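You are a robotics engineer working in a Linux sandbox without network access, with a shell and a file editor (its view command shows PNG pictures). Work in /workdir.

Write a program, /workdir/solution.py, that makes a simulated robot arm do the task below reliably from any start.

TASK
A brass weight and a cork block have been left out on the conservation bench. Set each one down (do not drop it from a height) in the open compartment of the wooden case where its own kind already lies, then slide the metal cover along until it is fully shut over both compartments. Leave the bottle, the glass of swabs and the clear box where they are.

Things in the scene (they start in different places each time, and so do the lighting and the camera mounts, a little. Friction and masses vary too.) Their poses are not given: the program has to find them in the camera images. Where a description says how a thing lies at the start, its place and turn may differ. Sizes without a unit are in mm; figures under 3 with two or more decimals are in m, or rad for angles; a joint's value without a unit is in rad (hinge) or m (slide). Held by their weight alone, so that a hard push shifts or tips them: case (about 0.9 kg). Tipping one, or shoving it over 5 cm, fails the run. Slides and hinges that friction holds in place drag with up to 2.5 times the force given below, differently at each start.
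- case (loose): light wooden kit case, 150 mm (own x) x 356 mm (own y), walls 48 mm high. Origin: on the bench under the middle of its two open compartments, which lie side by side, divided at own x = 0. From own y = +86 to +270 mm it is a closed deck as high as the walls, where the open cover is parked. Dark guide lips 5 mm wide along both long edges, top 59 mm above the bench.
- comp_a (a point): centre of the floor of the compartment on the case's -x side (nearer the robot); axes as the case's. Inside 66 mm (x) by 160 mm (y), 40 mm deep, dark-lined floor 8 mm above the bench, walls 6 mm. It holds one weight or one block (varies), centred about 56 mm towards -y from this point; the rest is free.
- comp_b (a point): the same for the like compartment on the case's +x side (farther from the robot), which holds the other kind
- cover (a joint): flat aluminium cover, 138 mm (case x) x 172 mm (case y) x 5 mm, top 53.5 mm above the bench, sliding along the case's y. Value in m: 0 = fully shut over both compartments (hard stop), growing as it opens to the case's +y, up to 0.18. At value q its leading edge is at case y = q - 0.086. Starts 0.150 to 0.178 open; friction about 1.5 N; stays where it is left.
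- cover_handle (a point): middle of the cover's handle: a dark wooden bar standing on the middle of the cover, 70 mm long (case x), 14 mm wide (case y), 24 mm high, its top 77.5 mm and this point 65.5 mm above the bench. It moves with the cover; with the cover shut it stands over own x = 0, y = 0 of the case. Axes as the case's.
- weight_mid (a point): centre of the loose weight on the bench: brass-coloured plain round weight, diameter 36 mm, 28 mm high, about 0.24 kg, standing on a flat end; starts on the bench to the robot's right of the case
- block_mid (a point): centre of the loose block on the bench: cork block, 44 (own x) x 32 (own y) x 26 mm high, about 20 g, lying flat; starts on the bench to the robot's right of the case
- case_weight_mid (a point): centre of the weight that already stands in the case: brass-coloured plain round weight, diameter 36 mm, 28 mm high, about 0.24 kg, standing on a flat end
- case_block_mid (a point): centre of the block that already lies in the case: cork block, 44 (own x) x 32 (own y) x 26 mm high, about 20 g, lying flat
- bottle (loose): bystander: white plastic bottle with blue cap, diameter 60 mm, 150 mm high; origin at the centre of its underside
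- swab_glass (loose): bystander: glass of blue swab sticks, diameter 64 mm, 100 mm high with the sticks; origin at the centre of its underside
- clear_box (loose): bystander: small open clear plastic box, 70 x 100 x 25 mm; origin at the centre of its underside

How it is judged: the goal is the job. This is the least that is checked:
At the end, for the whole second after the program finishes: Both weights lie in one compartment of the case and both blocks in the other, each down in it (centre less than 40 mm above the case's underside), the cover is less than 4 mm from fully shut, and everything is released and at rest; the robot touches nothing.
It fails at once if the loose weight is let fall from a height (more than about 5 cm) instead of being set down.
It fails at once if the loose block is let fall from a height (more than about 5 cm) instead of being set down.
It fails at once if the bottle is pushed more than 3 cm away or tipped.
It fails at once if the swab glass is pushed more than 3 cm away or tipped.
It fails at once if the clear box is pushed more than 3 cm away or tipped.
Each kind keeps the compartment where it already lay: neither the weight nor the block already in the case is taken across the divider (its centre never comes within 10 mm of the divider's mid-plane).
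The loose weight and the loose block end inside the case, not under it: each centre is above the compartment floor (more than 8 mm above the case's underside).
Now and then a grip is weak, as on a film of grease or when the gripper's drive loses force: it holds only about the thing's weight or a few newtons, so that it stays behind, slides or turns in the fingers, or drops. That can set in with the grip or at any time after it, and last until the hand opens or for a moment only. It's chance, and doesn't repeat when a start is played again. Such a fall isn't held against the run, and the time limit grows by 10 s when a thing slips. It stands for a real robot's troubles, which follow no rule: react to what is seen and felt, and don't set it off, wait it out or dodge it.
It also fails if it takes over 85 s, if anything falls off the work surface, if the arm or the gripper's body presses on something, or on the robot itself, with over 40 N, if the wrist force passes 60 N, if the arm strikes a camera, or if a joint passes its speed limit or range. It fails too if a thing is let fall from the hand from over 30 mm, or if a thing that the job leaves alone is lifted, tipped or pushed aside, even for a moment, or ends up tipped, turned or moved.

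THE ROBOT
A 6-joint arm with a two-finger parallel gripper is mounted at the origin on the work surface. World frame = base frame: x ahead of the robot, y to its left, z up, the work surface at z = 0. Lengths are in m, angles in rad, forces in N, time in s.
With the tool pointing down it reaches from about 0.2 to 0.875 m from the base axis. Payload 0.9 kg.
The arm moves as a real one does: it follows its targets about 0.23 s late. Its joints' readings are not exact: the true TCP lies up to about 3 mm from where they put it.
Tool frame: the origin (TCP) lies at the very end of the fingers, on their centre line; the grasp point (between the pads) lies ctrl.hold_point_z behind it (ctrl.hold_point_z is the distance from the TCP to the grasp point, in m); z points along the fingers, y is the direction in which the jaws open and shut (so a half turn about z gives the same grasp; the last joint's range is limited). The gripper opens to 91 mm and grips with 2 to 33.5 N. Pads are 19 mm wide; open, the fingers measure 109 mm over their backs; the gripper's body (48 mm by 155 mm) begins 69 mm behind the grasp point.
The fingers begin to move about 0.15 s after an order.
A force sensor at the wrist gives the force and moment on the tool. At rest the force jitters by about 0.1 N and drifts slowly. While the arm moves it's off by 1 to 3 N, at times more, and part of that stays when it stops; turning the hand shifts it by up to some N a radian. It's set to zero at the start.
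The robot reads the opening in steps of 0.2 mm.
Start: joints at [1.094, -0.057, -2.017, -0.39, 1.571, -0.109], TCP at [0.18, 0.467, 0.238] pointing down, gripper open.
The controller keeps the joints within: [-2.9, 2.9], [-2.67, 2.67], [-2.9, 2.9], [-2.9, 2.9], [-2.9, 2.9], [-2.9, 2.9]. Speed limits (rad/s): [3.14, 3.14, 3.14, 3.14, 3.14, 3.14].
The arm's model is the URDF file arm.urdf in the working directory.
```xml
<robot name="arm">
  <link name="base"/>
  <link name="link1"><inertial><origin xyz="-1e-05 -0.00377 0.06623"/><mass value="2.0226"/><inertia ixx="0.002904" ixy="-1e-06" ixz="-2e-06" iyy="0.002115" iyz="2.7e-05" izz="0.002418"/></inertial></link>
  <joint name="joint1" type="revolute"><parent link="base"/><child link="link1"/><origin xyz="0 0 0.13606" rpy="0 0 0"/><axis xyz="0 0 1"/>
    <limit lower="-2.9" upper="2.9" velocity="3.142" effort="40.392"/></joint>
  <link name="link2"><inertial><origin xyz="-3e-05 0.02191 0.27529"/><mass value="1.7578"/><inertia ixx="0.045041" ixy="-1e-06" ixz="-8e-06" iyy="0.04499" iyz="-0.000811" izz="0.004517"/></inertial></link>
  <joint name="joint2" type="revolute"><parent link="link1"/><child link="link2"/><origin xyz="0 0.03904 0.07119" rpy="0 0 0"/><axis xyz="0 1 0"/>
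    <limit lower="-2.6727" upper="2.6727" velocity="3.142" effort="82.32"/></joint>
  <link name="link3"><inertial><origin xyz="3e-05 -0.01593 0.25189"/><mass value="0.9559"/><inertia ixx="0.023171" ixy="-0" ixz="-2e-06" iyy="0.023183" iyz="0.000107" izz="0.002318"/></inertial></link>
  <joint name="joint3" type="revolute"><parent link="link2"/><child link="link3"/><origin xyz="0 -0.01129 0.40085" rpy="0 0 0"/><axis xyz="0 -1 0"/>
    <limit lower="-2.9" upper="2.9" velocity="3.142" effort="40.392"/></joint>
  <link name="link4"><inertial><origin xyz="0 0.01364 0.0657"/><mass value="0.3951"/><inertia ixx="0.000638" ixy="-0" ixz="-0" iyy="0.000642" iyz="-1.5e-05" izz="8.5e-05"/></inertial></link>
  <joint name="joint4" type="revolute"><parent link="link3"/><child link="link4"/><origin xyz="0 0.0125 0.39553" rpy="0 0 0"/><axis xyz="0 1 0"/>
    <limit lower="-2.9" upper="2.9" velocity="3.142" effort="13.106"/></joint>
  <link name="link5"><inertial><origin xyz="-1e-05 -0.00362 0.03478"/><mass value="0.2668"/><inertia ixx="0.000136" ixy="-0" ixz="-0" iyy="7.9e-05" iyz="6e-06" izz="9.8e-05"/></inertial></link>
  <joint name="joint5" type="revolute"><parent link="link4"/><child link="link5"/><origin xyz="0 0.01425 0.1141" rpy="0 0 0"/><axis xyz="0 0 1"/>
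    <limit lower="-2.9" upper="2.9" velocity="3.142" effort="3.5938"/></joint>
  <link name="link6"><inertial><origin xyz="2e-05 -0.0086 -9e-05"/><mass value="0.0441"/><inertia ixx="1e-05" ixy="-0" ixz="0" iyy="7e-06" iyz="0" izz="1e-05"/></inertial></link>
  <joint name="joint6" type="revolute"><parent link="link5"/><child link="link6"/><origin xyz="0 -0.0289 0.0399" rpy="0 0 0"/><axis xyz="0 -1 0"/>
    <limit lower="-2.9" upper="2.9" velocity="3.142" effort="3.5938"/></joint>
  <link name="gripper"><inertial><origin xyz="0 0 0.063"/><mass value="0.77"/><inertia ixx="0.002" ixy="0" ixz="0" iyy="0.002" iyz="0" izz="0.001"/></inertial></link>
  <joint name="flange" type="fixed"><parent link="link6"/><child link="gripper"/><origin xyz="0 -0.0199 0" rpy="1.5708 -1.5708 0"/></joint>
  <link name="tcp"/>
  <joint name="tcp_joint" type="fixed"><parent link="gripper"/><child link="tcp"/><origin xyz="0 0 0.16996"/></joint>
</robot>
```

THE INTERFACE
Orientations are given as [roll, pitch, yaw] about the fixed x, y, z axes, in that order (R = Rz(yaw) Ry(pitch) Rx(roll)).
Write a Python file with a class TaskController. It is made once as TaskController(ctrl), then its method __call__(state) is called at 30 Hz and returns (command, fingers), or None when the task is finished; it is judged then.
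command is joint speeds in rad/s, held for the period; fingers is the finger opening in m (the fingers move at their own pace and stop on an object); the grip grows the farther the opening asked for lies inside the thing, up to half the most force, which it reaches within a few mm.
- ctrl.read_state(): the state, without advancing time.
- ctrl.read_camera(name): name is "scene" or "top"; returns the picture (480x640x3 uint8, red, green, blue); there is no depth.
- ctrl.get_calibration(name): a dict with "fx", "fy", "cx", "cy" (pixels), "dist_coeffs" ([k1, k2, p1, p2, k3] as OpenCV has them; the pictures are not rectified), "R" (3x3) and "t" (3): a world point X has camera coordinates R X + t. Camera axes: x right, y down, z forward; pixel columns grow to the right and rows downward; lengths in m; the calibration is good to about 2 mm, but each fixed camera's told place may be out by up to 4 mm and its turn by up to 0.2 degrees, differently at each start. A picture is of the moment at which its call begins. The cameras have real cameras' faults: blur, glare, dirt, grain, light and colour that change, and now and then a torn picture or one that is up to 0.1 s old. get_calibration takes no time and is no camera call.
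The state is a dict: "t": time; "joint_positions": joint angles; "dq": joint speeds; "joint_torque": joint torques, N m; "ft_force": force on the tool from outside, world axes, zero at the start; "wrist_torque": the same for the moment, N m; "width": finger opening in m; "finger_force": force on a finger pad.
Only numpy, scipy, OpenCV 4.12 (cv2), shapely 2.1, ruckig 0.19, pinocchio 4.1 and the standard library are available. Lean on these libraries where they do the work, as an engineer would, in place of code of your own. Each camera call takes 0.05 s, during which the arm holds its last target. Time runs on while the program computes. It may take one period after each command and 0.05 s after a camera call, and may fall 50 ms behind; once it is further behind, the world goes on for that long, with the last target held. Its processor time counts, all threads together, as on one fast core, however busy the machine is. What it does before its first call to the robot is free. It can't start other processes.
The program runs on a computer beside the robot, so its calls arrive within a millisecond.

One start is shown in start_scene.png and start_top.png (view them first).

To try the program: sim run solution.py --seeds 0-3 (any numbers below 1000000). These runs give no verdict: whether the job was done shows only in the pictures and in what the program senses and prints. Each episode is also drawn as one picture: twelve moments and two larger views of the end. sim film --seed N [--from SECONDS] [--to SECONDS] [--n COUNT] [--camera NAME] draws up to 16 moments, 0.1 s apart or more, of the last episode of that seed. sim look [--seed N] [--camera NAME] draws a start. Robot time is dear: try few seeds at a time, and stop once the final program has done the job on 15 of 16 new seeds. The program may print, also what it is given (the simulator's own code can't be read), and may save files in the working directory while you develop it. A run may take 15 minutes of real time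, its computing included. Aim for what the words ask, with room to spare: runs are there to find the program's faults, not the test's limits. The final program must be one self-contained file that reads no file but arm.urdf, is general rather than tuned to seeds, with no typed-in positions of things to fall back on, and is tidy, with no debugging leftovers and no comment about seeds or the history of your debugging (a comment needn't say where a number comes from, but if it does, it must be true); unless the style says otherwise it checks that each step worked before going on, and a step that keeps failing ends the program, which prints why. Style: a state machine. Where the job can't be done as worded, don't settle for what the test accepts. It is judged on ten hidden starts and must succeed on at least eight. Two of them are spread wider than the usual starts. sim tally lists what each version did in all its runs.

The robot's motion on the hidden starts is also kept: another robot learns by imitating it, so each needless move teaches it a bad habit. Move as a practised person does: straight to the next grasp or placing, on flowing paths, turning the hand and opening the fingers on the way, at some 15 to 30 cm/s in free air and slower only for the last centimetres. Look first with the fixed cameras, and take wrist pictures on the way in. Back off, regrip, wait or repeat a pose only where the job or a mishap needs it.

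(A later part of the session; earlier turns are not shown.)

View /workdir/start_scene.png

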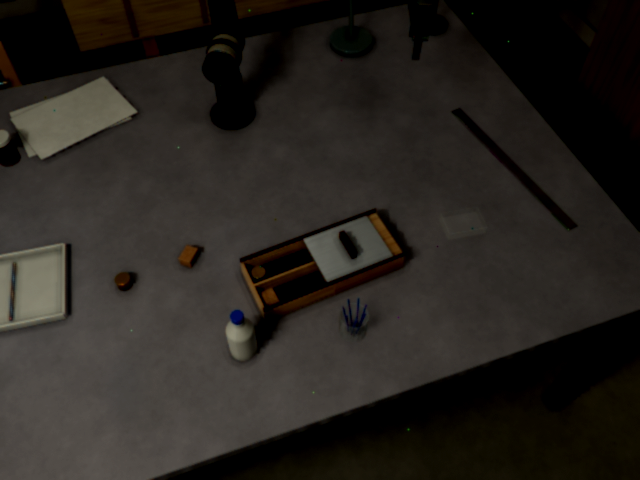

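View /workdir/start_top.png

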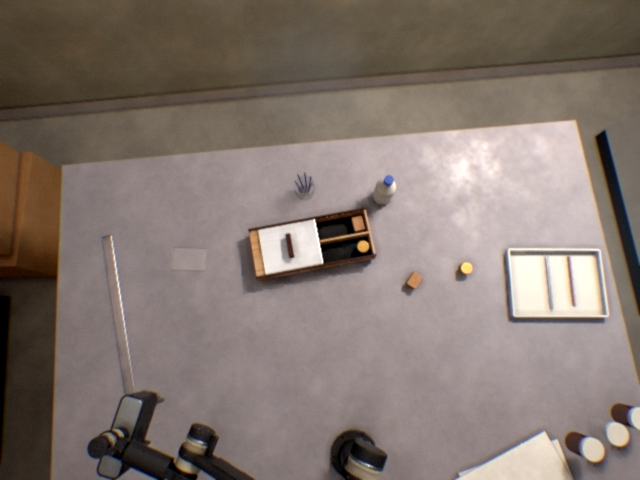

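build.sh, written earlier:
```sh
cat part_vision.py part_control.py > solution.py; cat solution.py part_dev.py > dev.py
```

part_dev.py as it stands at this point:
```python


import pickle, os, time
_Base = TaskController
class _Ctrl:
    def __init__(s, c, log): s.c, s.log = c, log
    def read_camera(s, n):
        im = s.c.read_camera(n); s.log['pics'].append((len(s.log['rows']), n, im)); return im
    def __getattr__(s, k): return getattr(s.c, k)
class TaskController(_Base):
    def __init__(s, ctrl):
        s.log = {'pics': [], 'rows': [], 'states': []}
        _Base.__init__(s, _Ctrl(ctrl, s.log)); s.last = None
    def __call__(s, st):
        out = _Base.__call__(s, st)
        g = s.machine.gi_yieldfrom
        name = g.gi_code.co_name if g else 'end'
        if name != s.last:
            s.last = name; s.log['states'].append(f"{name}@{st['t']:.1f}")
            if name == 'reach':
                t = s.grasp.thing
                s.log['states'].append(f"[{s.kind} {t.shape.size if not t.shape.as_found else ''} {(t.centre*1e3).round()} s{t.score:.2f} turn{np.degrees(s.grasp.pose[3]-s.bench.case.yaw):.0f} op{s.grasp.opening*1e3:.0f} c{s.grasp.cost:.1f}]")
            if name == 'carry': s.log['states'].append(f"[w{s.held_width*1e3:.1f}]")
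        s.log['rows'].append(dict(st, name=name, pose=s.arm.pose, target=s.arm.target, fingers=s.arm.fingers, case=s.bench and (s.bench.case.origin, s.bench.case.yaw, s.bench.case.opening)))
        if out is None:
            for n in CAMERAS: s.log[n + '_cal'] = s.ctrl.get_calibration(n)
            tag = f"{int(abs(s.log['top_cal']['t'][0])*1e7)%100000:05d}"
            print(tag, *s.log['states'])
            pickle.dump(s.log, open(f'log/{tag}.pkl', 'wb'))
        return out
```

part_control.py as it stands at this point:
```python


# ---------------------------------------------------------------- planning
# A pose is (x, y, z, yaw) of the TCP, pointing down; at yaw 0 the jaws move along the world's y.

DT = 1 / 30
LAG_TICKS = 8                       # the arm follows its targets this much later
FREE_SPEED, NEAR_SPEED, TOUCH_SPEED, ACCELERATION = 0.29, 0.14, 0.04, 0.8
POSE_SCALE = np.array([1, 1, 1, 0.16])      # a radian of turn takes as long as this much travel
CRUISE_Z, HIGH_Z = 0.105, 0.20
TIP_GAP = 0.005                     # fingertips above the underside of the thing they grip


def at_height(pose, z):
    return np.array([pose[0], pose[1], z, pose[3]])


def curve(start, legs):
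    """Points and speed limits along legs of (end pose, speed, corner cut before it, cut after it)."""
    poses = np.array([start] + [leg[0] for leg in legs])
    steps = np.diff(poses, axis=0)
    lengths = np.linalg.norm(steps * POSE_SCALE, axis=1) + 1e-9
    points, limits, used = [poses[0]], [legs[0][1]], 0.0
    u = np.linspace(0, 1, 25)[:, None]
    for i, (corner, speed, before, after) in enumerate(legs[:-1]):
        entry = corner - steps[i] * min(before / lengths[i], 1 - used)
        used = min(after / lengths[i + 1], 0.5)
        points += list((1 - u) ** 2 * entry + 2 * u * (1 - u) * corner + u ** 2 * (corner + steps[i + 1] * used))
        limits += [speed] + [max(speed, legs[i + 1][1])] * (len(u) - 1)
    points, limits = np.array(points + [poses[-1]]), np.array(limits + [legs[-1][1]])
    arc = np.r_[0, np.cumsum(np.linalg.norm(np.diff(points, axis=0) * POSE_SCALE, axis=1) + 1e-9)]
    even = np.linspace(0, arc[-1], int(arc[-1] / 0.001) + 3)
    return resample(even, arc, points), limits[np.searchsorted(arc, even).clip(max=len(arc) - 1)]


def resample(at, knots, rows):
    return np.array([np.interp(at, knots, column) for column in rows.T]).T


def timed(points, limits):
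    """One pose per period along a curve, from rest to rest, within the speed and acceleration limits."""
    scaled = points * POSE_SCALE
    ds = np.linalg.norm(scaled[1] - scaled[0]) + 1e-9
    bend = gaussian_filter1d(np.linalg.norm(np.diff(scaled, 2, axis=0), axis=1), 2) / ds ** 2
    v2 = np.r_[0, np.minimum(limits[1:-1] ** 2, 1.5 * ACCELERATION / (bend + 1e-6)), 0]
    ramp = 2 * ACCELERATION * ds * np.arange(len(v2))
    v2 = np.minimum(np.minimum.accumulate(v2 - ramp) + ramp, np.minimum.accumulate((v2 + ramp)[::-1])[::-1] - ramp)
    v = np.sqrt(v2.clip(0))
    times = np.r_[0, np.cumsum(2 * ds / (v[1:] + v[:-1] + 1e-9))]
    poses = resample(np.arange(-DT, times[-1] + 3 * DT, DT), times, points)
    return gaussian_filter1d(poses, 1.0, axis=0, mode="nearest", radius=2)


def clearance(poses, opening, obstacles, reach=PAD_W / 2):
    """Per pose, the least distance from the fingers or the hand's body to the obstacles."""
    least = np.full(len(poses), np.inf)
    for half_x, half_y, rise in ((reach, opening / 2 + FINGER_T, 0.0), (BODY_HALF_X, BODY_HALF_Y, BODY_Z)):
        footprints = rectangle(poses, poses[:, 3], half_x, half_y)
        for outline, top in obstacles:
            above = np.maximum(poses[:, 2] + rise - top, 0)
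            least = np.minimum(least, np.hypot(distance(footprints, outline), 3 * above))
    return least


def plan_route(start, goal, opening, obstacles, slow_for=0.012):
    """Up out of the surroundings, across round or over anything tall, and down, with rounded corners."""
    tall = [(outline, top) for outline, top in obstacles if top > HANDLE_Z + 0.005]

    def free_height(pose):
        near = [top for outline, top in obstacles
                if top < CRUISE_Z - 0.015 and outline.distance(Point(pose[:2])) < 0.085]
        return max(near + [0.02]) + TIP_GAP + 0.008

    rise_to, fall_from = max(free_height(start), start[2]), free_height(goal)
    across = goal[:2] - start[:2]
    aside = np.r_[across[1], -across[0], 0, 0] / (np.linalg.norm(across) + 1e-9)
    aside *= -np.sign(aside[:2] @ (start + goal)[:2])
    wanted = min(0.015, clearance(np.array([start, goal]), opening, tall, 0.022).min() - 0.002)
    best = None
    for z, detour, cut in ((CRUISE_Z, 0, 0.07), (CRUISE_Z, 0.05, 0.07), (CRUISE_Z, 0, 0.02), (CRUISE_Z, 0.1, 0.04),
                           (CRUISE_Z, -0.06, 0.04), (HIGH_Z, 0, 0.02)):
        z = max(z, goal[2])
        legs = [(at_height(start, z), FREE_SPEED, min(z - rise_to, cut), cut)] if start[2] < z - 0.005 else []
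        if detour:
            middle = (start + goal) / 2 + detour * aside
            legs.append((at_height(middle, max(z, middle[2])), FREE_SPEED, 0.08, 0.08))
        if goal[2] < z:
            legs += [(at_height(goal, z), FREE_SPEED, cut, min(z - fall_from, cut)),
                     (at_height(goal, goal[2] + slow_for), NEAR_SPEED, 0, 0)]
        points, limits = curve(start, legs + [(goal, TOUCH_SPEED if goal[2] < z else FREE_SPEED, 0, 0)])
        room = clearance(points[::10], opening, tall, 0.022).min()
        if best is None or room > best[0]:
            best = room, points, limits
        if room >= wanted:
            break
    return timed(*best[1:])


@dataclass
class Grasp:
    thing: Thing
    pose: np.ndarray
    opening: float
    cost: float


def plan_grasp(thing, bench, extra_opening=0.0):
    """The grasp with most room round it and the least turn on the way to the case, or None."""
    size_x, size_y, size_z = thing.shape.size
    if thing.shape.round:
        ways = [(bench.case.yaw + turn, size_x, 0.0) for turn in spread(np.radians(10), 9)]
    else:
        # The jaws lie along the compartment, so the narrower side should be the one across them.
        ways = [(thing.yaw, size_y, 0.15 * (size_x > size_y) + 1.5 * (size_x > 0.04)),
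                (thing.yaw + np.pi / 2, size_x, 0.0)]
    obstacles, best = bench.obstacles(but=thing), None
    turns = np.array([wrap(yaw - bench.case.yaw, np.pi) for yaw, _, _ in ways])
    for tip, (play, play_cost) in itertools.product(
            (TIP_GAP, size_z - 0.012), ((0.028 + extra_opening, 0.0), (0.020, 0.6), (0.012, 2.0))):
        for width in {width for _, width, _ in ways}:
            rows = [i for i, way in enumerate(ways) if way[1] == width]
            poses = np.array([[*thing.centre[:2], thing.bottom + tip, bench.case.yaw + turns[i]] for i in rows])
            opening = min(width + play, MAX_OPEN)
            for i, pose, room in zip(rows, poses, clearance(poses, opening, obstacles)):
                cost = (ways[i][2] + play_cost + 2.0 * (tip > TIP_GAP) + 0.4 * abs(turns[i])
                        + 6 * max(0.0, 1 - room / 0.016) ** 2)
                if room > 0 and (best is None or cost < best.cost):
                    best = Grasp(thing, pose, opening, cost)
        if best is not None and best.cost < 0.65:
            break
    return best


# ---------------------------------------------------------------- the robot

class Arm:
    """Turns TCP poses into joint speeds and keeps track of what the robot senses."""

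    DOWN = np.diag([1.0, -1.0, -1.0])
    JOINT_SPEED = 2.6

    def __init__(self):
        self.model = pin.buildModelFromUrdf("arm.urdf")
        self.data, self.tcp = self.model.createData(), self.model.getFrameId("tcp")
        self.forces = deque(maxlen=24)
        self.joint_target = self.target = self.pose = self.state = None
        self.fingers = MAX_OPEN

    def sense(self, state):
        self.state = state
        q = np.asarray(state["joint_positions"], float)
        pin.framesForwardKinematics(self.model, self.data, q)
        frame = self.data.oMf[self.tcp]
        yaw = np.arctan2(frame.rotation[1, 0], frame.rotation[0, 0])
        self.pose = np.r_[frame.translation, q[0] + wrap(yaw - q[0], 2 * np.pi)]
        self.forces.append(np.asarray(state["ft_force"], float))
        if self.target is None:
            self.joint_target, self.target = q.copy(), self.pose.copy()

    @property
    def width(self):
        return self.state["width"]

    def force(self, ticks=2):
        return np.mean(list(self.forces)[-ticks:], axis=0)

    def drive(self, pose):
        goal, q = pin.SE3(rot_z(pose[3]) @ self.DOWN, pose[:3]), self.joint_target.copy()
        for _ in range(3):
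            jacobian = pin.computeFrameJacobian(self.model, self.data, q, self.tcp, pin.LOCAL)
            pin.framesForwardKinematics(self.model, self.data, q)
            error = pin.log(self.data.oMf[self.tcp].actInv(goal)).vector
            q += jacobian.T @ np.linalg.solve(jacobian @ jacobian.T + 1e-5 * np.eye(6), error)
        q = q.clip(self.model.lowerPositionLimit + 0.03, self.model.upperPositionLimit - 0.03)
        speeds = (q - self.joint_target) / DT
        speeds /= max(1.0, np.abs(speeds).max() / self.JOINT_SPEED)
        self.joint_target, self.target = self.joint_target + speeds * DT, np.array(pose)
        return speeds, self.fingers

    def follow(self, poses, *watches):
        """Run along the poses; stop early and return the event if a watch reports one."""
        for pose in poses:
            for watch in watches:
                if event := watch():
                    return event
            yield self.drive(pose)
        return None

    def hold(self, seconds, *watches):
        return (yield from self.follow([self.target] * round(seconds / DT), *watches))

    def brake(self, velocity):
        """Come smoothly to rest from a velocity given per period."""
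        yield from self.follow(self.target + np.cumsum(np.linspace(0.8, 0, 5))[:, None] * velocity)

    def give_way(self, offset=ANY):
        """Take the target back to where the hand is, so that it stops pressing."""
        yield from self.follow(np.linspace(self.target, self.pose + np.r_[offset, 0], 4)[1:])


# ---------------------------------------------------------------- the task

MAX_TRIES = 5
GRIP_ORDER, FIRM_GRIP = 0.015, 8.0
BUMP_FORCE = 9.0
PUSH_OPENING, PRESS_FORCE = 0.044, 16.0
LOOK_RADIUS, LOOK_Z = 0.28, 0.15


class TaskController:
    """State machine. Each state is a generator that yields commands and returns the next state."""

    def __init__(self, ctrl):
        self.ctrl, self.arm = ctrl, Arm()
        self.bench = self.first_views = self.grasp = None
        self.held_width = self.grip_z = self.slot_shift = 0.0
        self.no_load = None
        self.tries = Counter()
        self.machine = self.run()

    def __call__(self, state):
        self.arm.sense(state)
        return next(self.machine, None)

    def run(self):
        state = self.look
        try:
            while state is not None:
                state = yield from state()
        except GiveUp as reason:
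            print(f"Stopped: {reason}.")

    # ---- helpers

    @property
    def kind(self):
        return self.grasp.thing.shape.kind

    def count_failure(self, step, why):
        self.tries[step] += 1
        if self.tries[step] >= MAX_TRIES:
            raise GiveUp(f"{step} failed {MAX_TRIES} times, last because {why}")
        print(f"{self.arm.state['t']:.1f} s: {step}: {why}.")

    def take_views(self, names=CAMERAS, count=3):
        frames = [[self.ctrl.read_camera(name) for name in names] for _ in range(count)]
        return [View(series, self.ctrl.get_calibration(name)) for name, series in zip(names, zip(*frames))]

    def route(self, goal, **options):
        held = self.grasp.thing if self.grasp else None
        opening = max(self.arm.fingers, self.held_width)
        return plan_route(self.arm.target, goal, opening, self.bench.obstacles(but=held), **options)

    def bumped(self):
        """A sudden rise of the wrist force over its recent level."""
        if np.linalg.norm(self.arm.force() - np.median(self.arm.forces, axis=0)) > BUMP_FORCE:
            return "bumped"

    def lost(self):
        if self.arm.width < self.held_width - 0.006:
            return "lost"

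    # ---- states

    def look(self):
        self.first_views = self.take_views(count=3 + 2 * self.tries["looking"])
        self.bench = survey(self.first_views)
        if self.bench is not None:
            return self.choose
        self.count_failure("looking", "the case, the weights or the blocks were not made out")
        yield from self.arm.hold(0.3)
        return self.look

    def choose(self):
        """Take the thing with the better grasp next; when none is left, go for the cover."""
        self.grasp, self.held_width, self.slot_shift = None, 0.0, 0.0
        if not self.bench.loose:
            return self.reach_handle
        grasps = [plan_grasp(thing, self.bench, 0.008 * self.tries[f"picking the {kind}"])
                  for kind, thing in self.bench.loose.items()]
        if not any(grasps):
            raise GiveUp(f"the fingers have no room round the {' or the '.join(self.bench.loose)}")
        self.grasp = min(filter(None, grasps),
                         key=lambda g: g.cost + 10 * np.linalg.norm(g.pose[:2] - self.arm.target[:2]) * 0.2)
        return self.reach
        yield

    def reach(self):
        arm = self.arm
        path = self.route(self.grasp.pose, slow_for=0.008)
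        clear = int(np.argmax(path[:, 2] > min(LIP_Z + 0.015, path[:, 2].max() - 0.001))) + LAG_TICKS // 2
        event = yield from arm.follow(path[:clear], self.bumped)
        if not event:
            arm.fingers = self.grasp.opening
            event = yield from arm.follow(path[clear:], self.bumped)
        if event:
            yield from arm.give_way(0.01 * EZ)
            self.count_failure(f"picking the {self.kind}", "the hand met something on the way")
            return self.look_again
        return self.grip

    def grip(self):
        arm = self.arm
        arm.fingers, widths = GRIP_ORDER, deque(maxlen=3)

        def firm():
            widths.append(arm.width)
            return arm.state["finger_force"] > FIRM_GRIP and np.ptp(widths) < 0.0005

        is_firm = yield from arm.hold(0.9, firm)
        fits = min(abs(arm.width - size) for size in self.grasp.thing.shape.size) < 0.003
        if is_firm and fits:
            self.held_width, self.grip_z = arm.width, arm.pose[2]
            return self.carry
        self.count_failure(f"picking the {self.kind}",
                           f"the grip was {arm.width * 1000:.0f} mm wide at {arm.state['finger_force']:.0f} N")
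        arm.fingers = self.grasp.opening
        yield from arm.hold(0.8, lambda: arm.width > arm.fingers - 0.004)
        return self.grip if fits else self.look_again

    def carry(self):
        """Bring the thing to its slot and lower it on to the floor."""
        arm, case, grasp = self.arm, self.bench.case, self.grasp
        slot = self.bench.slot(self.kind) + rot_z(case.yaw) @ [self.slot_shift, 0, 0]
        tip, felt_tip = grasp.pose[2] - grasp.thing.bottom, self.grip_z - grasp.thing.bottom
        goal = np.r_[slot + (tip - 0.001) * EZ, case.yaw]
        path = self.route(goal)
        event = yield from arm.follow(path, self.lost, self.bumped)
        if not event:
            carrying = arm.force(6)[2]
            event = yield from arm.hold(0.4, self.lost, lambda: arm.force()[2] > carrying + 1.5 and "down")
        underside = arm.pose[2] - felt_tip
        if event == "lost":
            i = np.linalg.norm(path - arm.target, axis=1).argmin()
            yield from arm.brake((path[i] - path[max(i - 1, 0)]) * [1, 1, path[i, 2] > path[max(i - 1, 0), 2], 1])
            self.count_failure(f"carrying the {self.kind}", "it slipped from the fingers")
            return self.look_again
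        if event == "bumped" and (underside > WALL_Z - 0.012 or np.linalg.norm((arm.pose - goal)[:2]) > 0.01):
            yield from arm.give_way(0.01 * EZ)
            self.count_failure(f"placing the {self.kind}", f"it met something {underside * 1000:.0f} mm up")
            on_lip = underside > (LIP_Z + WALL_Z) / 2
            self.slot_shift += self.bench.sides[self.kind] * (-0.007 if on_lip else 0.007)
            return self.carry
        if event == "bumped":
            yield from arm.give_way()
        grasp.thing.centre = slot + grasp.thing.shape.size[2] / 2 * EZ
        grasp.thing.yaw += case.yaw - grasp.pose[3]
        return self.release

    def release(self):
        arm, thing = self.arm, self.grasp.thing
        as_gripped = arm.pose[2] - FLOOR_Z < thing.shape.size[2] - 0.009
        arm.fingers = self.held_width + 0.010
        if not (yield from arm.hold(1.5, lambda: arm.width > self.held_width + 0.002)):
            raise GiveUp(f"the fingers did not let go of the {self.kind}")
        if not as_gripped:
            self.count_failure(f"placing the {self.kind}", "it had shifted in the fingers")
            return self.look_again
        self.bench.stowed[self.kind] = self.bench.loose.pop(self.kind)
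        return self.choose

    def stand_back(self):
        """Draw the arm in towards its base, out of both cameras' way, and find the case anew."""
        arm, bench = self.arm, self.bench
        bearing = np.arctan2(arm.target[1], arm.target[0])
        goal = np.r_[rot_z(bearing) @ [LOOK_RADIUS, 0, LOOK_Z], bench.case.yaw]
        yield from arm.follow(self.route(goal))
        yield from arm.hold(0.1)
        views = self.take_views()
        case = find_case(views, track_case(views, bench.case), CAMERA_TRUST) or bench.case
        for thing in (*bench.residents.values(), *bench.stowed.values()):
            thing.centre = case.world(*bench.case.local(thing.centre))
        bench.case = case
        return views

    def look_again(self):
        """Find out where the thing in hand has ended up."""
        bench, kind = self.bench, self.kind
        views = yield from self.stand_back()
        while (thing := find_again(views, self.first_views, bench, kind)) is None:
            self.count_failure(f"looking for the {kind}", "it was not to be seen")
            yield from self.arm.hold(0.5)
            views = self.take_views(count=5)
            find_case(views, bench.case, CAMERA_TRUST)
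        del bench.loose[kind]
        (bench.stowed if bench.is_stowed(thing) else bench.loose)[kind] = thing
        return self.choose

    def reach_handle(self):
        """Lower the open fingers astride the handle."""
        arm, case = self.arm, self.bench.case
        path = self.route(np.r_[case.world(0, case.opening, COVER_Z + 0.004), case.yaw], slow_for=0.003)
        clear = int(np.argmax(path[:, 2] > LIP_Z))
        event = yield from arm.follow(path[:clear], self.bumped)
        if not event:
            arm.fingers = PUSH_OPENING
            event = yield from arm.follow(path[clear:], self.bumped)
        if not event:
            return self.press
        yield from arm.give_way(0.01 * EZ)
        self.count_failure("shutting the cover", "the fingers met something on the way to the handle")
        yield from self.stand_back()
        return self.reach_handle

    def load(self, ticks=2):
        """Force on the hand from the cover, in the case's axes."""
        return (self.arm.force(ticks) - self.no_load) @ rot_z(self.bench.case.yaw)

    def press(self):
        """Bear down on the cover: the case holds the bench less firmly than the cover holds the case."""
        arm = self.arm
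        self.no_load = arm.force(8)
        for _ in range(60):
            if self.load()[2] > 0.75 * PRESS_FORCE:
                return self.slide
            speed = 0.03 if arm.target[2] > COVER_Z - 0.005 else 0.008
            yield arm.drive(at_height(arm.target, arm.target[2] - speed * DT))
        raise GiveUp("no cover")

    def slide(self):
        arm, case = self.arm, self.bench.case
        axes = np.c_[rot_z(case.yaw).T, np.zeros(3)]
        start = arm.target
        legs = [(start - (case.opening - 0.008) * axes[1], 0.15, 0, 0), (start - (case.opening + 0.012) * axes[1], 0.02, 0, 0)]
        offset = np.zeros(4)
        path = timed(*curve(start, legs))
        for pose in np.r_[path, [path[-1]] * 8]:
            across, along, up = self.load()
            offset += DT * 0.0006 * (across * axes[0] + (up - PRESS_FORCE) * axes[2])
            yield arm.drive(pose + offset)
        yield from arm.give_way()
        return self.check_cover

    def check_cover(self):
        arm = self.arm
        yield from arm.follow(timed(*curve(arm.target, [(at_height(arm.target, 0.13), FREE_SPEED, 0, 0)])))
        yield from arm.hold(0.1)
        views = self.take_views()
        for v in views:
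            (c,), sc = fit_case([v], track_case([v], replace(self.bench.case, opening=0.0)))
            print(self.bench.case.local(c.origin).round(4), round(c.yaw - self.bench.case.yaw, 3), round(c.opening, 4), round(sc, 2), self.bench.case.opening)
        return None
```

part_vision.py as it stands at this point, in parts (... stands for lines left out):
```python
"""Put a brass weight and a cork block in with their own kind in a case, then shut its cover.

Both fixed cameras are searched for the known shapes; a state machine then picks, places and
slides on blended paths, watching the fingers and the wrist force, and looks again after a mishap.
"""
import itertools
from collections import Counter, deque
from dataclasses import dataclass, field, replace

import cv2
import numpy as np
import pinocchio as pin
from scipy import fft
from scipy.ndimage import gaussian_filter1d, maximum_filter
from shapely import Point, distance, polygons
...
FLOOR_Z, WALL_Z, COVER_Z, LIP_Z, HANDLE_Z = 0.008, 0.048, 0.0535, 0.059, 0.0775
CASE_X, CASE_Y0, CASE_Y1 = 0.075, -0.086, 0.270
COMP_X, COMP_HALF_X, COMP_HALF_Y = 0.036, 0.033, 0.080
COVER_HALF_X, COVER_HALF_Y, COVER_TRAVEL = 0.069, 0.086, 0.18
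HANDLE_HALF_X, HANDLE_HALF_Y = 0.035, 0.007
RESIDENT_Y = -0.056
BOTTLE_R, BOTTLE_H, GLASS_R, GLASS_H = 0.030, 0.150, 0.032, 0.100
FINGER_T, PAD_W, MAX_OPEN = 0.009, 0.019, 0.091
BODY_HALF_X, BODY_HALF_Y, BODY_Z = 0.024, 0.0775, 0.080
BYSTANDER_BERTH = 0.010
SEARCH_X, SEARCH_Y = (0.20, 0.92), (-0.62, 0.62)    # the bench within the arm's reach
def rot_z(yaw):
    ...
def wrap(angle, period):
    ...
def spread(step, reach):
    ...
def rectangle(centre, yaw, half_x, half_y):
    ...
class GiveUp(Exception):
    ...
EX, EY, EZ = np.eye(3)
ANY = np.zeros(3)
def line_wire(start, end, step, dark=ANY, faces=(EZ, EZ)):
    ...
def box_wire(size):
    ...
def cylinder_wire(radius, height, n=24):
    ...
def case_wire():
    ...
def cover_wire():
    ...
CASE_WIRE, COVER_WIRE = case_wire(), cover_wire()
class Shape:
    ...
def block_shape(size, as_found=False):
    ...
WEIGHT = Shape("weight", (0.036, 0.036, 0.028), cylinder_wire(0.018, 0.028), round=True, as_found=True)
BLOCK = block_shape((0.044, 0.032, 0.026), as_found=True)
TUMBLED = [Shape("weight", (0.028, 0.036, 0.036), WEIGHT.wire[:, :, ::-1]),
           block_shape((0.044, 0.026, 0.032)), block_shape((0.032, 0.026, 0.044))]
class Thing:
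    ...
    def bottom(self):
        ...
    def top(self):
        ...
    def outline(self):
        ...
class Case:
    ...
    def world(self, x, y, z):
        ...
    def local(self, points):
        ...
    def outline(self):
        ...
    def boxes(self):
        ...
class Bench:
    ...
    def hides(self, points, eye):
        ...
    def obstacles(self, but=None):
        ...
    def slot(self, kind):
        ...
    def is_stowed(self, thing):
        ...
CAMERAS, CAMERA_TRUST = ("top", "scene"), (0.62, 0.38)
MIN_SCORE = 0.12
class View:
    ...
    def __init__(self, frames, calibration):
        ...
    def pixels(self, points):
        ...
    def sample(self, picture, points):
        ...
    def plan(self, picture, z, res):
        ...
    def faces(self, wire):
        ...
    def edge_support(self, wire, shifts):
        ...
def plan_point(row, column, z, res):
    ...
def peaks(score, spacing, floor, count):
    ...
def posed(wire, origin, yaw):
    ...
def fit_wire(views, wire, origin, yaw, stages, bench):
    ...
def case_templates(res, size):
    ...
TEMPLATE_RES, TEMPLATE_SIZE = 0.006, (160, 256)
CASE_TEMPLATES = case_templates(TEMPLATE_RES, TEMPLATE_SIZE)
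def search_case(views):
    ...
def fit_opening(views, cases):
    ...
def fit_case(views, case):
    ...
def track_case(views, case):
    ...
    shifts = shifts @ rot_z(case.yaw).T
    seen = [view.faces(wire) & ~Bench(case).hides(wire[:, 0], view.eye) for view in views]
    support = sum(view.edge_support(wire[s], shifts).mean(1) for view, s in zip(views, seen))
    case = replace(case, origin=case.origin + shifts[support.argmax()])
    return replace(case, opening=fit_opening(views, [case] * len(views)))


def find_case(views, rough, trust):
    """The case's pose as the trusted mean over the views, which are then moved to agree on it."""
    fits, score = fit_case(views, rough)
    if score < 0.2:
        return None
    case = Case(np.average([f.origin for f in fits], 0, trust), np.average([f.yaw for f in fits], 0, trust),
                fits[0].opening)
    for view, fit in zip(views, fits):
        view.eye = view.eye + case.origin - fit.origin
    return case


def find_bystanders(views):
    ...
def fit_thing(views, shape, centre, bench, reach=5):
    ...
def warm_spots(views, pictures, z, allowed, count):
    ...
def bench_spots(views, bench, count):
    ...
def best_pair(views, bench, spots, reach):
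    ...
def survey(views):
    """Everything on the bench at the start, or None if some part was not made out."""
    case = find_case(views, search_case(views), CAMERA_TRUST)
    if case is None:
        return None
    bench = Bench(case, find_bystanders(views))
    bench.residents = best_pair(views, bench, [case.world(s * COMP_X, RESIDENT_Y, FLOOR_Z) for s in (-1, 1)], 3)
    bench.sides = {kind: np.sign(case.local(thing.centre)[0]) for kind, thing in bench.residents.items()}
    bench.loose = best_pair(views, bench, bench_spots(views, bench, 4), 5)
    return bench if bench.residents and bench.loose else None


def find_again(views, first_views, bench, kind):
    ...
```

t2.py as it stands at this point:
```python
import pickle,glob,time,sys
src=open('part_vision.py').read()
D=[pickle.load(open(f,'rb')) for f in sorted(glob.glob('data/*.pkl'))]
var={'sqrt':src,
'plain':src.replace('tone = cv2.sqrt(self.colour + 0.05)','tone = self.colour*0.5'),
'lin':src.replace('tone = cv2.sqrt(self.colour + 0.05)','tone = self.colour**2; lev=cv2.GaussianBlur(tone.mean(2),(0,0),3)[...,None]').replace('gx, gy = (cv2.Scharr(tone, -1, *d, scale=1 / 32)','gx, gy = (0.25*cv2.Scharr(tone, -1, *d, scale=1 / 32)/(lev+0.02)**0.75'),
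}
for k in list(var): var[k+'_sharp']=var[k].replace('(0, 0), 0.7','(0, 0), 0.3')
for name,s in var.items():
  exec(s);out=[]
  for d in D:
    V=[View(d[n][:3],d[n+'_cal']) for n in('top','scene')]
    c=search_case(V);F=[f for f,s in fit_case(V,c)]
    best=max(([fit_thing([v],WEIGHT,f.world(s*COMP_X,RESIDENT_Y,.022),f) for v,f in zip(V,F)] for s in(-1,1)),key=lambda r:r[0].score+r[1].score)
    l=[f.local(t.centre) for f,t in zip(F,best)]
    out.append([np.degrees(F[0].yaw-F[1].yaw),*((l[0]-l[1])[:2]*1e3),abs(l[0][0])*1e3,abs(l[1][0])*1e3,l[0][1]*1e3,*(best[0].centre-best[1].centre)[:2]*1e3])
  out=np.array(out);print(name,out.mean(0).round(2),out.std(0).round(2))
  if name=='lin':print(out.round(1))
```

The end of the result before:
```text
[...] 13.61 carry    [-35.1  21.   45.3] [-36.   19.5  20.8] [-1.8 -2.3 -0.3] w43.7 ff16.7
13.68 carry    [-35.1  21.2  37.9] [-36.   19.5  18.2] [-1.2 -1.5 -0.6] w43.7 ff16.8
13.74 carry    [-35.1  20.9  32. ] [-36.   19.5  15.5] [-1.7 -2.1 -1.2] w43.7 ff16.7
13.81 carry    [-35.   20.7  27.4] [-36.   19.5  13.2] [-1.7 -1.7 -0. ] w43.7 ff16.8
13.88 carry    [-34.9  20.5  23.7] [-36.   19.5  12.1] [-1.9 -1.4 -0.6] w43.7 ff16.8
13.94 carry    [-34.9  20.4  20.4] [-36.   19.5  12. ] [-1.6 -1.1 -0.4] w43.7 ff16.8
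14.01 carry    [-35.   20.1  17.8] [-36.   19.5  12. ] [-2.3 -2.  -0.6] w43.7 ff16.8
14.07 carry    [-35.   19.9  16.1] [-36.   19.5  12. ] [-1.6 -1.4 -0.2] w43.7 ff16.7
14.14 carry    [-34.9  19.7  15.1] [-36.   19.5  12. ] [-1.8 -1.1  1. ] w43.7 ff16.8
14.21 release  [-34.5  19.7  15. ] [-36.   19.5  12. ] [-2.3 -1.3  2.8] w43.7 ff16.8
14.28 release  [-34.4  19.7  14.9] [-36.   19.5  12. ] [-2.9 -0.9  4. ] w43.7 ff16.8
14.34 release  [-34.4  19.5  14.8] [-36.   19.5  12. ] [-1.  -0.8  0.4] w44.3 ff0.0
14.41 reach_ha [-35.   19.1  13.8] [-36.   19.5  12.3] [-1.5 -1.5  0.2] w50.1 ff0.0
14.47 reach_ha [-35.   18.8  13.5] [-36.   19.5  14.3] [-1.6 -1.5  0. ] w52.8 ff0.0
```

```bash
cd /workdir; cat > k.py <<'E'
import pickle,sys
exec(open('solution.py').read())
np.set_printoptions(precision=4,suppress=True,linewidth=200)
for tag in ('52127','89023'):
    R=pickle.load(open(f'log/{tag}.pkl','rb'))['rows'];A=Arm();A.sense(R[0]);T=[]
    for r in R: A.drive(r['target']);T.append(A.joint_target.copy())
    T=np.array(T);Td=gaussian_filter1d(T,3,axis=0)
    i0=[i for i,r in enumerate(R) if r['name']=='press'][0]; i1=[i for i,r in enumerate(R) if r['name']=='slide'][-1]
    F0=np.mean([r['ft_force'] for r in R[i0:i0+8]],0)
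    for i in [i0+8,i0+10,i0+16,i0+19,i0+22,i1-32,i1-26,i1-20,i1-10,i1-4]:
        q=R[i]['joint_positions'];J=pin.computeFrameJacobian(A.model,A.data,q,A.tcp,pin.LOCAL_WORLD_ALIGNED)[:3]
        F=np.mean([r['ft_force'] for r in R[i-1:i+2]],0)-F0
        print((q-(Td[i-7]+Td[i-8])/2)*1e3,(J.T@F).round(2),(R[i]['joint_torque']-pin.computeGeneralizedGravity(A.model,A.data,q)).round(2))
    print()
E
python3 k.py
```

```text
[-0.6471 -3.2618  0.5091 -1.4561 -1.4532  0.0262] [ 0.17 -0.2   0.48 -0.2   0.08  0.  ] [ 0.52  1.87 -0.9  -0.31 -0.06  0.07]
[-0.4801 -2.6472  0.3218 -2.2629 -1.4635  0.0613] [ 0.3  -0.2   0.35 -0.14  0.13  0.  ] [ 0.56  1.86 -0.88 -0.33 -0.04  0.06]
[-0.2985 -6.1357  1.5867 -4.0777 -1.507   1.7666] [ 0.54 -5.42  1.72 -0.62  0.09 -0.  ] [ 0.55  6.96 -1.79  0.41 -0.06  0.03]
[-0.1115 -7.7913  2.3258 -4.9018 -1.8521  2.8648] [ 0.38 -7.06  2.57 -0.96  0.01 -0.  ] [ 0.55  8.33 -2.11  0.68 -0.08 -0.03]
[ 0.3601 -8.5273  3.073  -5.562  -1.9049  3.6577] [ 0.5  -7.46  2.7  -1.02  0.05 -0.  ] [ 0.    8.8  -2.65  0.76 -0.04 -0.12]
[ 6.4514 -5.9127  8.1064 -9.6504  4.0072  5.9808] [ 1.95 -5.78  4.21 -1.71  0.82  0.  ] [-2.19  6.1  -5.19  1.61 -0.71 -0.23]
[ 5.3602 -6.8491  7.9893 -9.4717  4.21    4.7186] [ 2.16 -5.82  4.39 -1.78  0.92  0.  ] [-2.24  7.31 -5.1   1.6  -0.7  -0.23]
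[ 5.1175 -8.106   7.648  -9.3172  4.1307  4.5031] [ 2.28 -7.73  4.8  -1.95  0.92 -0.  ] [-2.2   8.66 -4.84  1.58 -0.71 -0.25]
[  8.0214  -8.4834   7.3009 -11.8993   7.7814   3.6294] [ 3.37 -7.55  5.34 -2.18  1.42  0.  ] [-3.93  8.59 -4.7   1.89 -1.1  -0.1 ]
[  8.5894  -8.6847   7.278  -12.0579   7.97     3.7833] [ 3.48 -7.93  5.42 -2.21  1.46  0.  ] [-4.09  8.86 -4.73  1.88 -1.14 -0.11]

[-0.6465 -3.3429  0.848  -1.4473 -1.5191  0.0218] [-0.05 -0.25  0.26 -0.1  -0.01  0.  ] [ 0.54  1.96 -0.91 -0.33 -0.01  0.01]
[-0.4973 -2.7538  0.5879 -2.2099 -1.5349  0.0618] [-0.06 -0.11  0.17 -0.07 -0.02  0.  ] [ 0.56  1.92 -0.89 -0.33 -0.01  0.08]
[-0.3645 -5.8442  1.613  -3.5297 -1.5185  0.0649] [ 0.07 -5.29  1.74 -0.54 -0.08 -0.  ] [ 0.6   6.77 -1.8   0.21 -0.05  0.03]
[-0.2342 -7.4604  2.2476 -4.2839 -1.8403  1.8983] [ 0.09 -6.53  2.26 -0.72 -0.09 -0.  ] [ 0.54  8.07 -2.06  0.45 -0.01  0.04]
[-0.0995 -8.3477  2.7298 -5.2011 -2.0721  2.4802] [ 0.01 -7.63  2.78 -0.91 -0.13 -0.  ] [ 0.53  9.09 -2.28  0.65 -0.02  0.01]
[ 7.0022 -5.9634  8.6341 -9.0089  4.1848  4.9615] [ 2.34 -7.45  4.96 -1.92  0.89 -0.  ] [-2.63  5.86 -5.41  1.63 -0.7  -0.15]
[ 6.079  -6.3126  8.5989 -9.4031  4.193   3.9253] [ 2.37 -7.62  4.62 -1.78  0.88 -0.  ] [-2.67  6.37 -5.41  1.59 -0.68 -0.14]
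[ 5.9375 -6.869   8.5572 -9.4522  4.1925  3.7574] [ 2.55 -8.33  4.93 -1.89  0.94 -0.  ] [-2.72  6.84 -5.46  1.62 -0.71 -0.18]
[  8.0174  -7.0386   8.5731 -11.2422   7.193    3.3345] [ 3.4  -6.86  4.76 -1.86  1.32  0.  ] [-3.98  7.02 -5.49  1.69 -1.03 -0.13]
[  8.5428  -7.4707   8.6563 -11.3296   7.2348   3.4357] [ 3.54 -7.06  4.89 -1.91  1.38  0.  ] [-4.08  7.96 -5.49  1.67 -1.04 -0.1 ]
```

```bash
cd /workdir; python3 - <<'E'
s=open('part_control.py').read()
s=s.replace('''    JOINT_SPEED = 2.6
''','''    JOINT_SPEED = 2.6
    COMPLIANCE = np.array([2.1, 0.8, 1.6, 4.7, 7.5, 0.0]) * 1e-3    # rad per N m, measured under load
''')
s=s.replace('''        self.joint_target = self.target = self.pose = self.state = None
        self.fingers = MAX_OPEN
''','''        self.joint_target = self.target = self.pose = self.state = None
        self.fingers = MAX_OPEN
        self.bearing = self.applied = 0.0       # downward force asked for, and its ramped value
''')
s=s.replace('''        q = q.clip(self.model''','''        self.applied += np.clip(self.bearing - self.applied, -3.0, 3.0)
        q -= self.COMPLIANCE * (jacobian[:3].T @ [0, 0, -self.applied])
        q = q.clip(self.model''')
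s=s.replace('''        yield from self.follow(np.linspace(self.target, self.pose''','''        self.bearing = 0.0
        yield from self.follow(np.linspace(self.target, self.pose''')
s=s.replace('''def plan_grasp(thing, bench, extra_opening=0.0):
    """The grasp with most room round it and the least turn on the way to the case, or None."""''','''def plan_grasp(thing, bench, blocked):
    """The grasp with most room round it and the least turn on the way to the case, or None.

    `blocked` lists the yaws at which the fingers have already met something.
    """''')
s=s.replace('0.028 + extra_opening','0.028 + 0.008 * len(blocked)')
s=s.replace('''room / 0.016) ** 2)''','''room / 0.016) ** 2 + 2 * np.sum(np.cos(pose[3] - np.array(blocked)) ** 2))''')
s=s.replace('import Counter, deque','import Counter, defaultdict, deque')
a=s.index('MAX_TRIES = 5')
s=s[:a]+'''MAX_TRIES = 5
GRIP_ORDER, FIRM_GRIP = 0.015, 8.0
BUMP_FORCE = 9.0
STRADDLE, PRESS_FORCE = 0.044, 22.0
LOOK_RADIUS, LOOK_Z = 0.28, 0.15


class TaskController:
    """State machine. Each state is a generator that yields commands and returns the next state.

    look -> (reach -> grip -> carry -> release) for each thing -> reach_handle -> press -> slide -> check_cover
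    A slip, a missed grip or a knock leads through look_again back to reach.
    """

    def __init__(self, ctrl):
        self.ctrl, self.arm = ctrl, Arm()
        self.bench = self.first_views = self.grasp = self.no_load = None
        self.held_width = self.grip_z = self.slot_shift = 0.0
        self.drags, self.felt_stop = [], False
        self.tries, self.blocked = Counter(), defaultdict(list)
        self.machine = self.run()

    def __call__(self, state):
        self.arm.sense(state)
        return next(self.machine, None)

    def run(self):
        state = self.look
        try:
            while state is not None:
                state = yield from state()
        except GiveUp as reason:
            print(f"Stopped: {reason}.")

    # ---- helpers

    @property
    def kind(self):
        return self.grasp.thing.shape.kind

    def count_failure(self, step, why):
        self.tries[step] += 1
        if self.tries[step] >= MAX_TRIES:
            raise GiveUp(f"{step} failed {MAX_TRIES} times, last because {why}")
        print(f"{self.arm.state['t']:.1f} s, {step}: {why}.")

    def take_views(self, count=3):
        frames = [[self.ctrl.read_camera(name) for name in CAMERAS] for _ in range(count)]
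        return [View(series, self.ctrl.get_calibration(name)) for name, series in zip(CAMERAS, zip(*frames))]

    def route(self, goal, opening, **options):
        obstacles = self.bench.obstacles(but=self.grasp.thing if self.grasp else None)
        return plan_route(self.arm.target, goal, opening, obstacles, **options)

    def go_empty(self, goal, opening, **options):
        """Move to a pose, setting the fingers on the way once they are clear of the case."""
        path = self.route(goal, max(opening, self.arm.fingers), **options)
        clear = int(np.argmax(path[:, 2] > LIP_Z)) + LAG_TICKS // 2
        if event := (yield from self.arm.follow(path[:clear], self.bumped)):
            return event
        self.arm.fingers = opening
        return (yield from self.arm.follow(path[clear:], self.bumped))

    def bumped(self):
        """A sudden change of the wrist force from its recent level."""
        change = self.arm.force() - np.median(self.arm.forces, axis=0)
        return "bumped" if np.linalg.norm(change) > BUMP_FORCE else None

    def lost(self):
        return "lost" if self.arm.width < self.held_width - 0.006 else None

    def cover_load(self, ticks):
        """Force on the hand from the cover, in the case's axes."""
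        return (self.arm.force(ticks) - self.no_load) @ rot_z(self.bench.case.yaw)

    def bear_down(self):
        """Trim the downward force towards the wanted one."""
        error = PRESS_FORCE - self.cover_load(2)[2]
        self.arm.bearing = min(self.arm.bearing + 1.2 * DT * error, 1.7 * PRESS_FORCE)

    def next_job(self):
        """The state to go on with: fetch the thing with the better grasp, or else shut the cover."""
        self.grasp, self.held_width, self.slot_shift = None, 0.0, 0.0
        if not self.bench.loose:
            return self.reach_handle
        for kind, thing in self.bench.loose.items():
            if FLOOR_Z + thing.shape.size[2] > WALL_Z:
                raise GiveUp(f"the {kind} has fallen on end, and standing so it would not fit under the cover")
        grasps = [plan_grasp(thing, self.bench, self.blocked[kind]) for kind, thing in self.bench.loose.items()]
        if not any(grasps):
            raise GiveUp(f"the fingers have no room round the {' or the '.join(self.bench.loose)}")
        self.grasp = min(filter(None, grasps),
                         key=lambda g: g.cost + 2 * np.linalg.norm(g.pose[:2] - self.arm.target[:2]))
        return self.reach

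    def stand_back(self):
        """Draw the arm in towards its base, out of both cameras' way, and find the case anew."""
        arm, bench = self.arm, self.bench
        bearing = np.arctan2(arm.target[1], arm.target[0])
        yield from arm.follow(self.route(np.r_[rot_z(bearing) @ [LOOK_RADIUS, 0, LOOK_Z], arm.target[3]], arm.fingers))
        yield from arm.hold(0.1)
        views = self.take_views()
        case = find_case(views, track_case(views, bench.case)) or bench.case
        for thing in (*bench.residents.values(), *bench.stowed.values()):
            thing.centre = case.world(*bench.case.local(thing.centre))
        bench.case = case
        return views

    # ---- states

    def look(self):
        self.first_views = self.take_views(3 + 2 * self.tries["looking"])
        self.bench = survey(self.first_views)
        if self.bench is not None:
            return self.next_job()
        self.count_failure("looking", "the case, the weights or the blocks were not made out")
        yield from self.arm.hold(0.3)
        return self.look

    def reach(self):
        if not (yield from self.go_empty(self.grasp.pose, self.grasp.opening, slow_for=0.008)):
            return self.grip
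        yield from self.arm.give_way(0.01 * EZ)
        self.blocked[self.kind].append(self.grasp.pose[3])
        self.count_failure(f"picking the {self.kind}", "the hand met something on the way")
        return self.look_again

    def grip(self):
        arm, widths = self.arm, deque(maxlen=3)

        def firm():
            widths.append(arm.width)
            return arm.state["finger_force"] > FIRM_GRIP and np.ptp(widths) < 0.0005

        arm.fingers = GRIP_ORDER
        is_firm = yield from arm.hold(0.9, firm)
        fits = min(abs(arm.width - size) for size in self.grasp.thing.shape.size) < 0.003
        if is_firm and fits:
            self.held_width, self.grip_z = arm.width, arm.pose[2]
            return self.carry
        self.count_failure(f"picking the {self.kind}",
                           f"the grip was {arm.width * 1000:.0f} mm wide at {arm.state['finger_force']:.0f} N")
        arm.fingers = self.grasp.opening
        yield from arm.hold(0.8, lambda: arm.width > arm.fingers - 0.004)
        return self.grip if fits else self.look_again

    def carry(self):
        """Bring the thing to its slot and lower it until it is felt to stand."""
        arm, case, grasp = self.arm, self.bench.case, self.grasp
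        slot = self.bench.slot(self.kind) + rot_z(case.yaw) @ [self.slot_shift, 0, 0]
        goal = np.r_[slot + (grasp.pose[2] - grasp.thing.bottom - 0.001) * EZ, case.yaw]
        path = self.route(goal, self.held_width)
        event = yield from arm.follow(path, self.lost, self.bumped)
        if not event:
            hanging = np.median(arm.forces, axis=0)[2]
            event = yield from arm.hold(0.4, self.lost, lambda: arm.force()[2] > hanging + 2.0)
        if event == "lost":
            yield from arm.brake()
            self.count_failure(f"carrying the {self.kind}", "it slipped from the fingers")
            return self.look_again
        underside = grasp.thing.bottom + arm.pose[2] - self.grip_z
        if event == "bumped" and (underside > WALL_Z - 0.012 or np.linalg.norm((arm.pose - goal)[:2]) > 0.01):
            yield from arm.give_way(0.01 * EZ)
            self.count_failure(f"placing the {self.kind}", f"it met something {underside * 1000:.0f} mm up")
            on_lip = underside > (LIP_Z + WALL_Z) / 2
            self.slot_shift += self.bench.sides[self.kind] * (-0.007 if on_lip else 0.007)
            return self.carry
        if event == "bumped":
            yield from arm.give_way()
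        return self.release

    def release(self):
        arm, bench, thing = self.arm, self.bench, self.grasp.thing
        arm.fingers = self.held_width + 0.010
        if not (yield from arm.hold(1.5, self.lost, lambda: arm.width > self.held_width + 0.002)):
            raise GiveUp(f"the fingers did not let go of the {self.kind}")
        if self.lost() or thing.bottom + arm.pose[2] - self.grip_z > FLOOR_Z + 0.006:
            self.count_failure(f"placing the {self.kind}", "it had shifted in the fingers")
            return self.look_again
        thing.centre = np.r_[arm.pose[:2], FLOOR_Z + thing.shape.size[2] / 2]
        thing.yaw += arm.pose[3] - self.grasp.pose[3]
        bench.stowed[self.kind] = bench.loose.pop(self.kind)
        return self.next_job()

    def look_again(self):
        """Find out where the thing that was being handled has ended up."""
        bench, kind = self.bench, self.kind
        views = yield from self.stand_back()
        while (thing := find_again(views, self.first_views, bench, kind)) is None:
            self.count_failure(f"looking for the {kind}", "it was not to be seen")
            yield from self.arm.hold(0.5)
            views = self.take_views(5)
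            find_case(views, bench.case)
        del bench.loose[kind]
        (bench.stowed if bench.is_stowed(thing) else bench.loose)[kind] = thing
        return self.next_job()

    def reach_handle(self):
        """Lower the fingers on to the cover, astride its handle."""
        case = self.bench.case
        goal = np.r_[case.world(0, case.opening, COVER_Z - 0.001), case.yaw]
        if not (yield from self.go_empty(goal, STRADDLE, slow_for=0.008)):
            return self.press
        yield from self.arm.give_way(0.01 * EZ)
        self.count_failure("shutting the cover", "the fingers met something on the way to the handle")
        yield from self.stand_back()
        return self.reach_handle

    def press(self):
        """Bear down: by its weight alone the case holds the bench less firmly than the cover holds it."""
        arm = self.arm
        self.no_load, arm.bearing = np.median(arm.forces, axis=0), PRESS_FORCE

        def loaded():
            return self.cover_load(2)[2] > 0.6 * PRESS_FORCE

        if (yield from arm.hold(0.5, loaded)) or (yield from arm.hold(1.0, loaded, self.bear_down)):
            return self.slide
        yield from arm.give_way()
        self.count_failure("shutting the cover", "the cover was not felt under the fingers")
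        yield from self.stand_back()
        return self.reach_handle

    def slide(self):
        """Draw the cover along until the drag rises at its stop."""
        arm, case = self.arm, self.bench.case
        along, start, origin = np.r_[rot_z(case.yaw)[:, 1], 0], arm.target, arm.pose

        def left():
            return case.opening + (arm.pose - origin) @ along

        def stopped():
            drag = self.cover_load(3)[1]
            if left() < case.opening - 0.003:
                self.drags.append(drag)
            return len(self.drags) > 5 and drag > np.median(self.drags) + (1.8 if left() < 0.008 else 2.8)

        path = timed(*curve(start, [(start - max(case.opening - 0.002, 0.001) * along, 0.16, 0, 0),
                                    (start - (case.opening + 0.016) * along, 0.025, 0, 0)]))
        felt = ((yield from arm.follow(path, stopped, self.bear_down))
                or (yield from arm.hold(0.3, stopped, self.bear_down)))
        self.felt_stop = bool(felt) and left() < 0.008
        yield from arm.give_way()
        return self.check_cover

    def check_cover(self):
        """Lift the hand clear and see that the cover is shut."""
        arm, before = self.arm, self.bench.case
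        yield from arm.follow(timed(*curve(arm.target, [(at_height(arm.target, 0.125), FREE_SPEED, 0, 0)])))
        yield from arm.hold(0.1)
        views = self.take_views(2)
        case = find_case(views, track_case(views, replace(before, opening=0.0)))
        if case is not None and case.opening < (0.0035 if self.felt_stop else 0.001):
            print("Done: both things are in the case and the cover is shut.")
            return None
        self.count_failure("shutting the cover", "it was not seen to be shut")
        yield from self.stand_back()
        if np.linalg.norm(self.bench.case.origin - before.origin) > 0.02:
            raise GiveUp("the case slides along with its cover")
        return self.reach_handle
'''
s=s.replace('''    def brake(self, velocity):
        """Come smoothly to rest from a velocity given per period."""
        yield from self.follow(self.target + np.cumsum(np.linspace(0.8, 0, 5))[:, None] * velocity)''','''    def brake(self):
        """Come smoothly to rest, going no lower."""
        step = np.maximum(self.step, [-np.inf, -np.inf, 0, -np.inf])
        yield from self.follow(self.target + np.cumsum(np.linspace(0.8, 0, 5))[:, None] * step)''')
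s=s.replace('''        self.joint_target, self.target = self.joint_target + speeds * DT, np.array(pose)''','''        self.joint_target += speeds * DT
        self.step, self.target = pose - self.target, np.array(pose)''').replace('self.target = self.pose = self.state = None','self.target = self.step = self.pose = self.state = None')
open('part_control.py','w').write(s)
s=open('part_vision.py').read()
s=s.replace('import Counter, deque','import Counter, defaultdict, deque').replace('rough, trust):','rough):').replace(', CAMERA_TRUST)\n    if case is None',')\n    if case is None')
s=s.replace('''    case = Case(np.average([f.origin for f in fits], 0, trust), np.average([f.yaw for f in fits], 0, trust),
                fits[0].opening)''','''    case = Case(np.average([fit.origin for fit in fits], 0, CAMERA_TRUST),
                np.average([fit.yaw for fit in fits], 0, CAMERA_TRUST), fits[0].opening)''')
open('part_vision.py','w').write(s)
s=open('part_dev.py').read()
s=s.replace('_Base = TaskController','''_Base = TaskController
_fc = find_case
_seen = []
def find_case(v, r):
    c = _fc(v, r); _seen.append(c); return c''').replace("            print(tag,","""            if _seen[0] and _seen[-1]: print('case', (_seen[0].origin*1e3).round(), 'moved', (_seen[0].local(_seen[-1].origin)*1e3).round(1), round(np.degrees(_seen[-1].yaw-_seen[0].yaw),1), 'q', round(_seen[0].opening*1e3), round(_seen[-1].opening*1e3,1), 'felt', s.felt_stop, 'drag', np.round(np.median(s.drags or [0]),1))
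            print(tag,""")
open('part_dev.py','w').write(s)
E
sh build.sh; sim run dev.py --seeds 1,3,4,5 | grep -v drawn
```

```text
seed 1: ran (33.19 s, 0.96 s of it while the program computed)
  peaks (forces smoothed over 0.04 s; joint_speed as a share of its limit): {'wrist_N': 24.22, 'joint_speed': 0.43}
  printed:
    12.3 s, carrying the block: it slipped from the fingers.
    18.1 s, carrying the block: it slipped from the fingers.
    Done: both things are in the case and the cover is shut.
    case [645.  24.   0.] moved [ 2.6 -1.9  0. ] 0.2 q 155 -3.0 felt True drag 3.5
    79525 reach@0.0 [weight  [ 645. -245.   14.] s0.43 turn0 op64 c0.0] grip@4.7 carry@5.2 [w35.4] release@7.8 reach@8.0 [block  [ 498. -341.   13.] s0.36 turn78 op72 c0.5] grip@11.1 carry@11.6 [w43.7] look_again@12.3 reach@14.1 [block  [ 499. -341.   13.] s0.39 turn79 op72 c0.6] grip@16.9 carry@17.4 [w43.7] look_again@18.1 reach@19.9 [block  [ 500. -340.   13.] s0.38 turn78 op72 c0.5] grip@22.8 carry@23.2 [w43.7] release@26.4 reach_handle@26.6 press@28.4 slide@28.8 check_cover@30.8 end@31.6
seed 3: ran (21.45 s, 0.68 s of it while the program computed)
  peaks (forces smoothed over 0.04 s; joint_speed as a share of its limit): {'wrist_N': 23.28, 'joint_speed': 0.48}
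  printed:
    Done: both things are in the case and the cover is shut.
    case [506. -44.   0.] moved [-0.6 -0.8  0. ] 0.2 q 151 -1.5 felt True drag 3.4
    59060 reach@0.0 [weight  [ 474. -413.   14.] s0.45 turn0 op64 c0.0] grip@5.1 carry@5.6 [w35.4] release@8.6 reach@8.8 [block  [ 537. -314.   13.] s0.33 turn77 op72 c0.5] grip@11.4 carry@11.9 [w43.7] release@14.8 reach_handle@15.0 press@16.8 slide@17.1 check_cover@18.9 end@19.7
seed 4: ran (20.88 s, 0.85 s of it while the program computed)
  peaks (forces smoothed over 0.04 s; joint_speed as a share of its limit): {'wrist_N': 23.67, 'joint_speed': 0.52}
  printed:
    Done: both things are in the case and the cover is shut.
    case [582. -51.   0.] moved [ 0.9 -2.9  0. ] 0.1 q 165 0.5 felt True drag 3.6
    06215 reach@0.0 [weight  [ 477. -203.   14.] s0.55 turn0 op64 c0.0] grip@4.9 carry@5.3 [w35.6] release@8.0 reach@8.2 [block  [ 525. -286.   13.] s0.43 turn88 op72 c0.6] grip@10.8 carry@11.3 [w44.1] release@14.1 reach_handle@14.3 press@16.1 slide@16.4 check_cover@18.4 end@19.3
seed 5: ran (26.83 s, 0.97 s of it while the program computed)
  peaks (forces smoothed over 0.04 s; joint_speed as a share of its limit): {'wrist_N': 22.64, 'joint_speed': 0.37}
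  printed:
    5.7 s, carrying the weight: it slipped from the fingers.
    Done: both things are in the case and the cover is shut.
    case [542.  77.   0.] moved [1.7 0.2 0. ] 0.2 q 148 -2.5 felt True drag 4.0
    25540 reach@0.0 [weight  [ 422. -241.   14.] s0.48 turn0 op64 c0.0] grip@4.6 carry@5.0 [w35.6] look_again@5.7 reach@7.2 [weight  [ 419. -240.   14.] s0.48 turn0 op64 c0.0] grip@9.7 carry@10.1 [w35.4] release@13.1 reach@13.3 [block  [ 600. -349.   13.] s0.33 turn64 op72 c0.4] grip@16.4 carry@16.8 [w43.7] release@20.2 reach_handle@20.4 press@22.1 slide@22.5 check_cover@24.4 end@25.2
4 run
```

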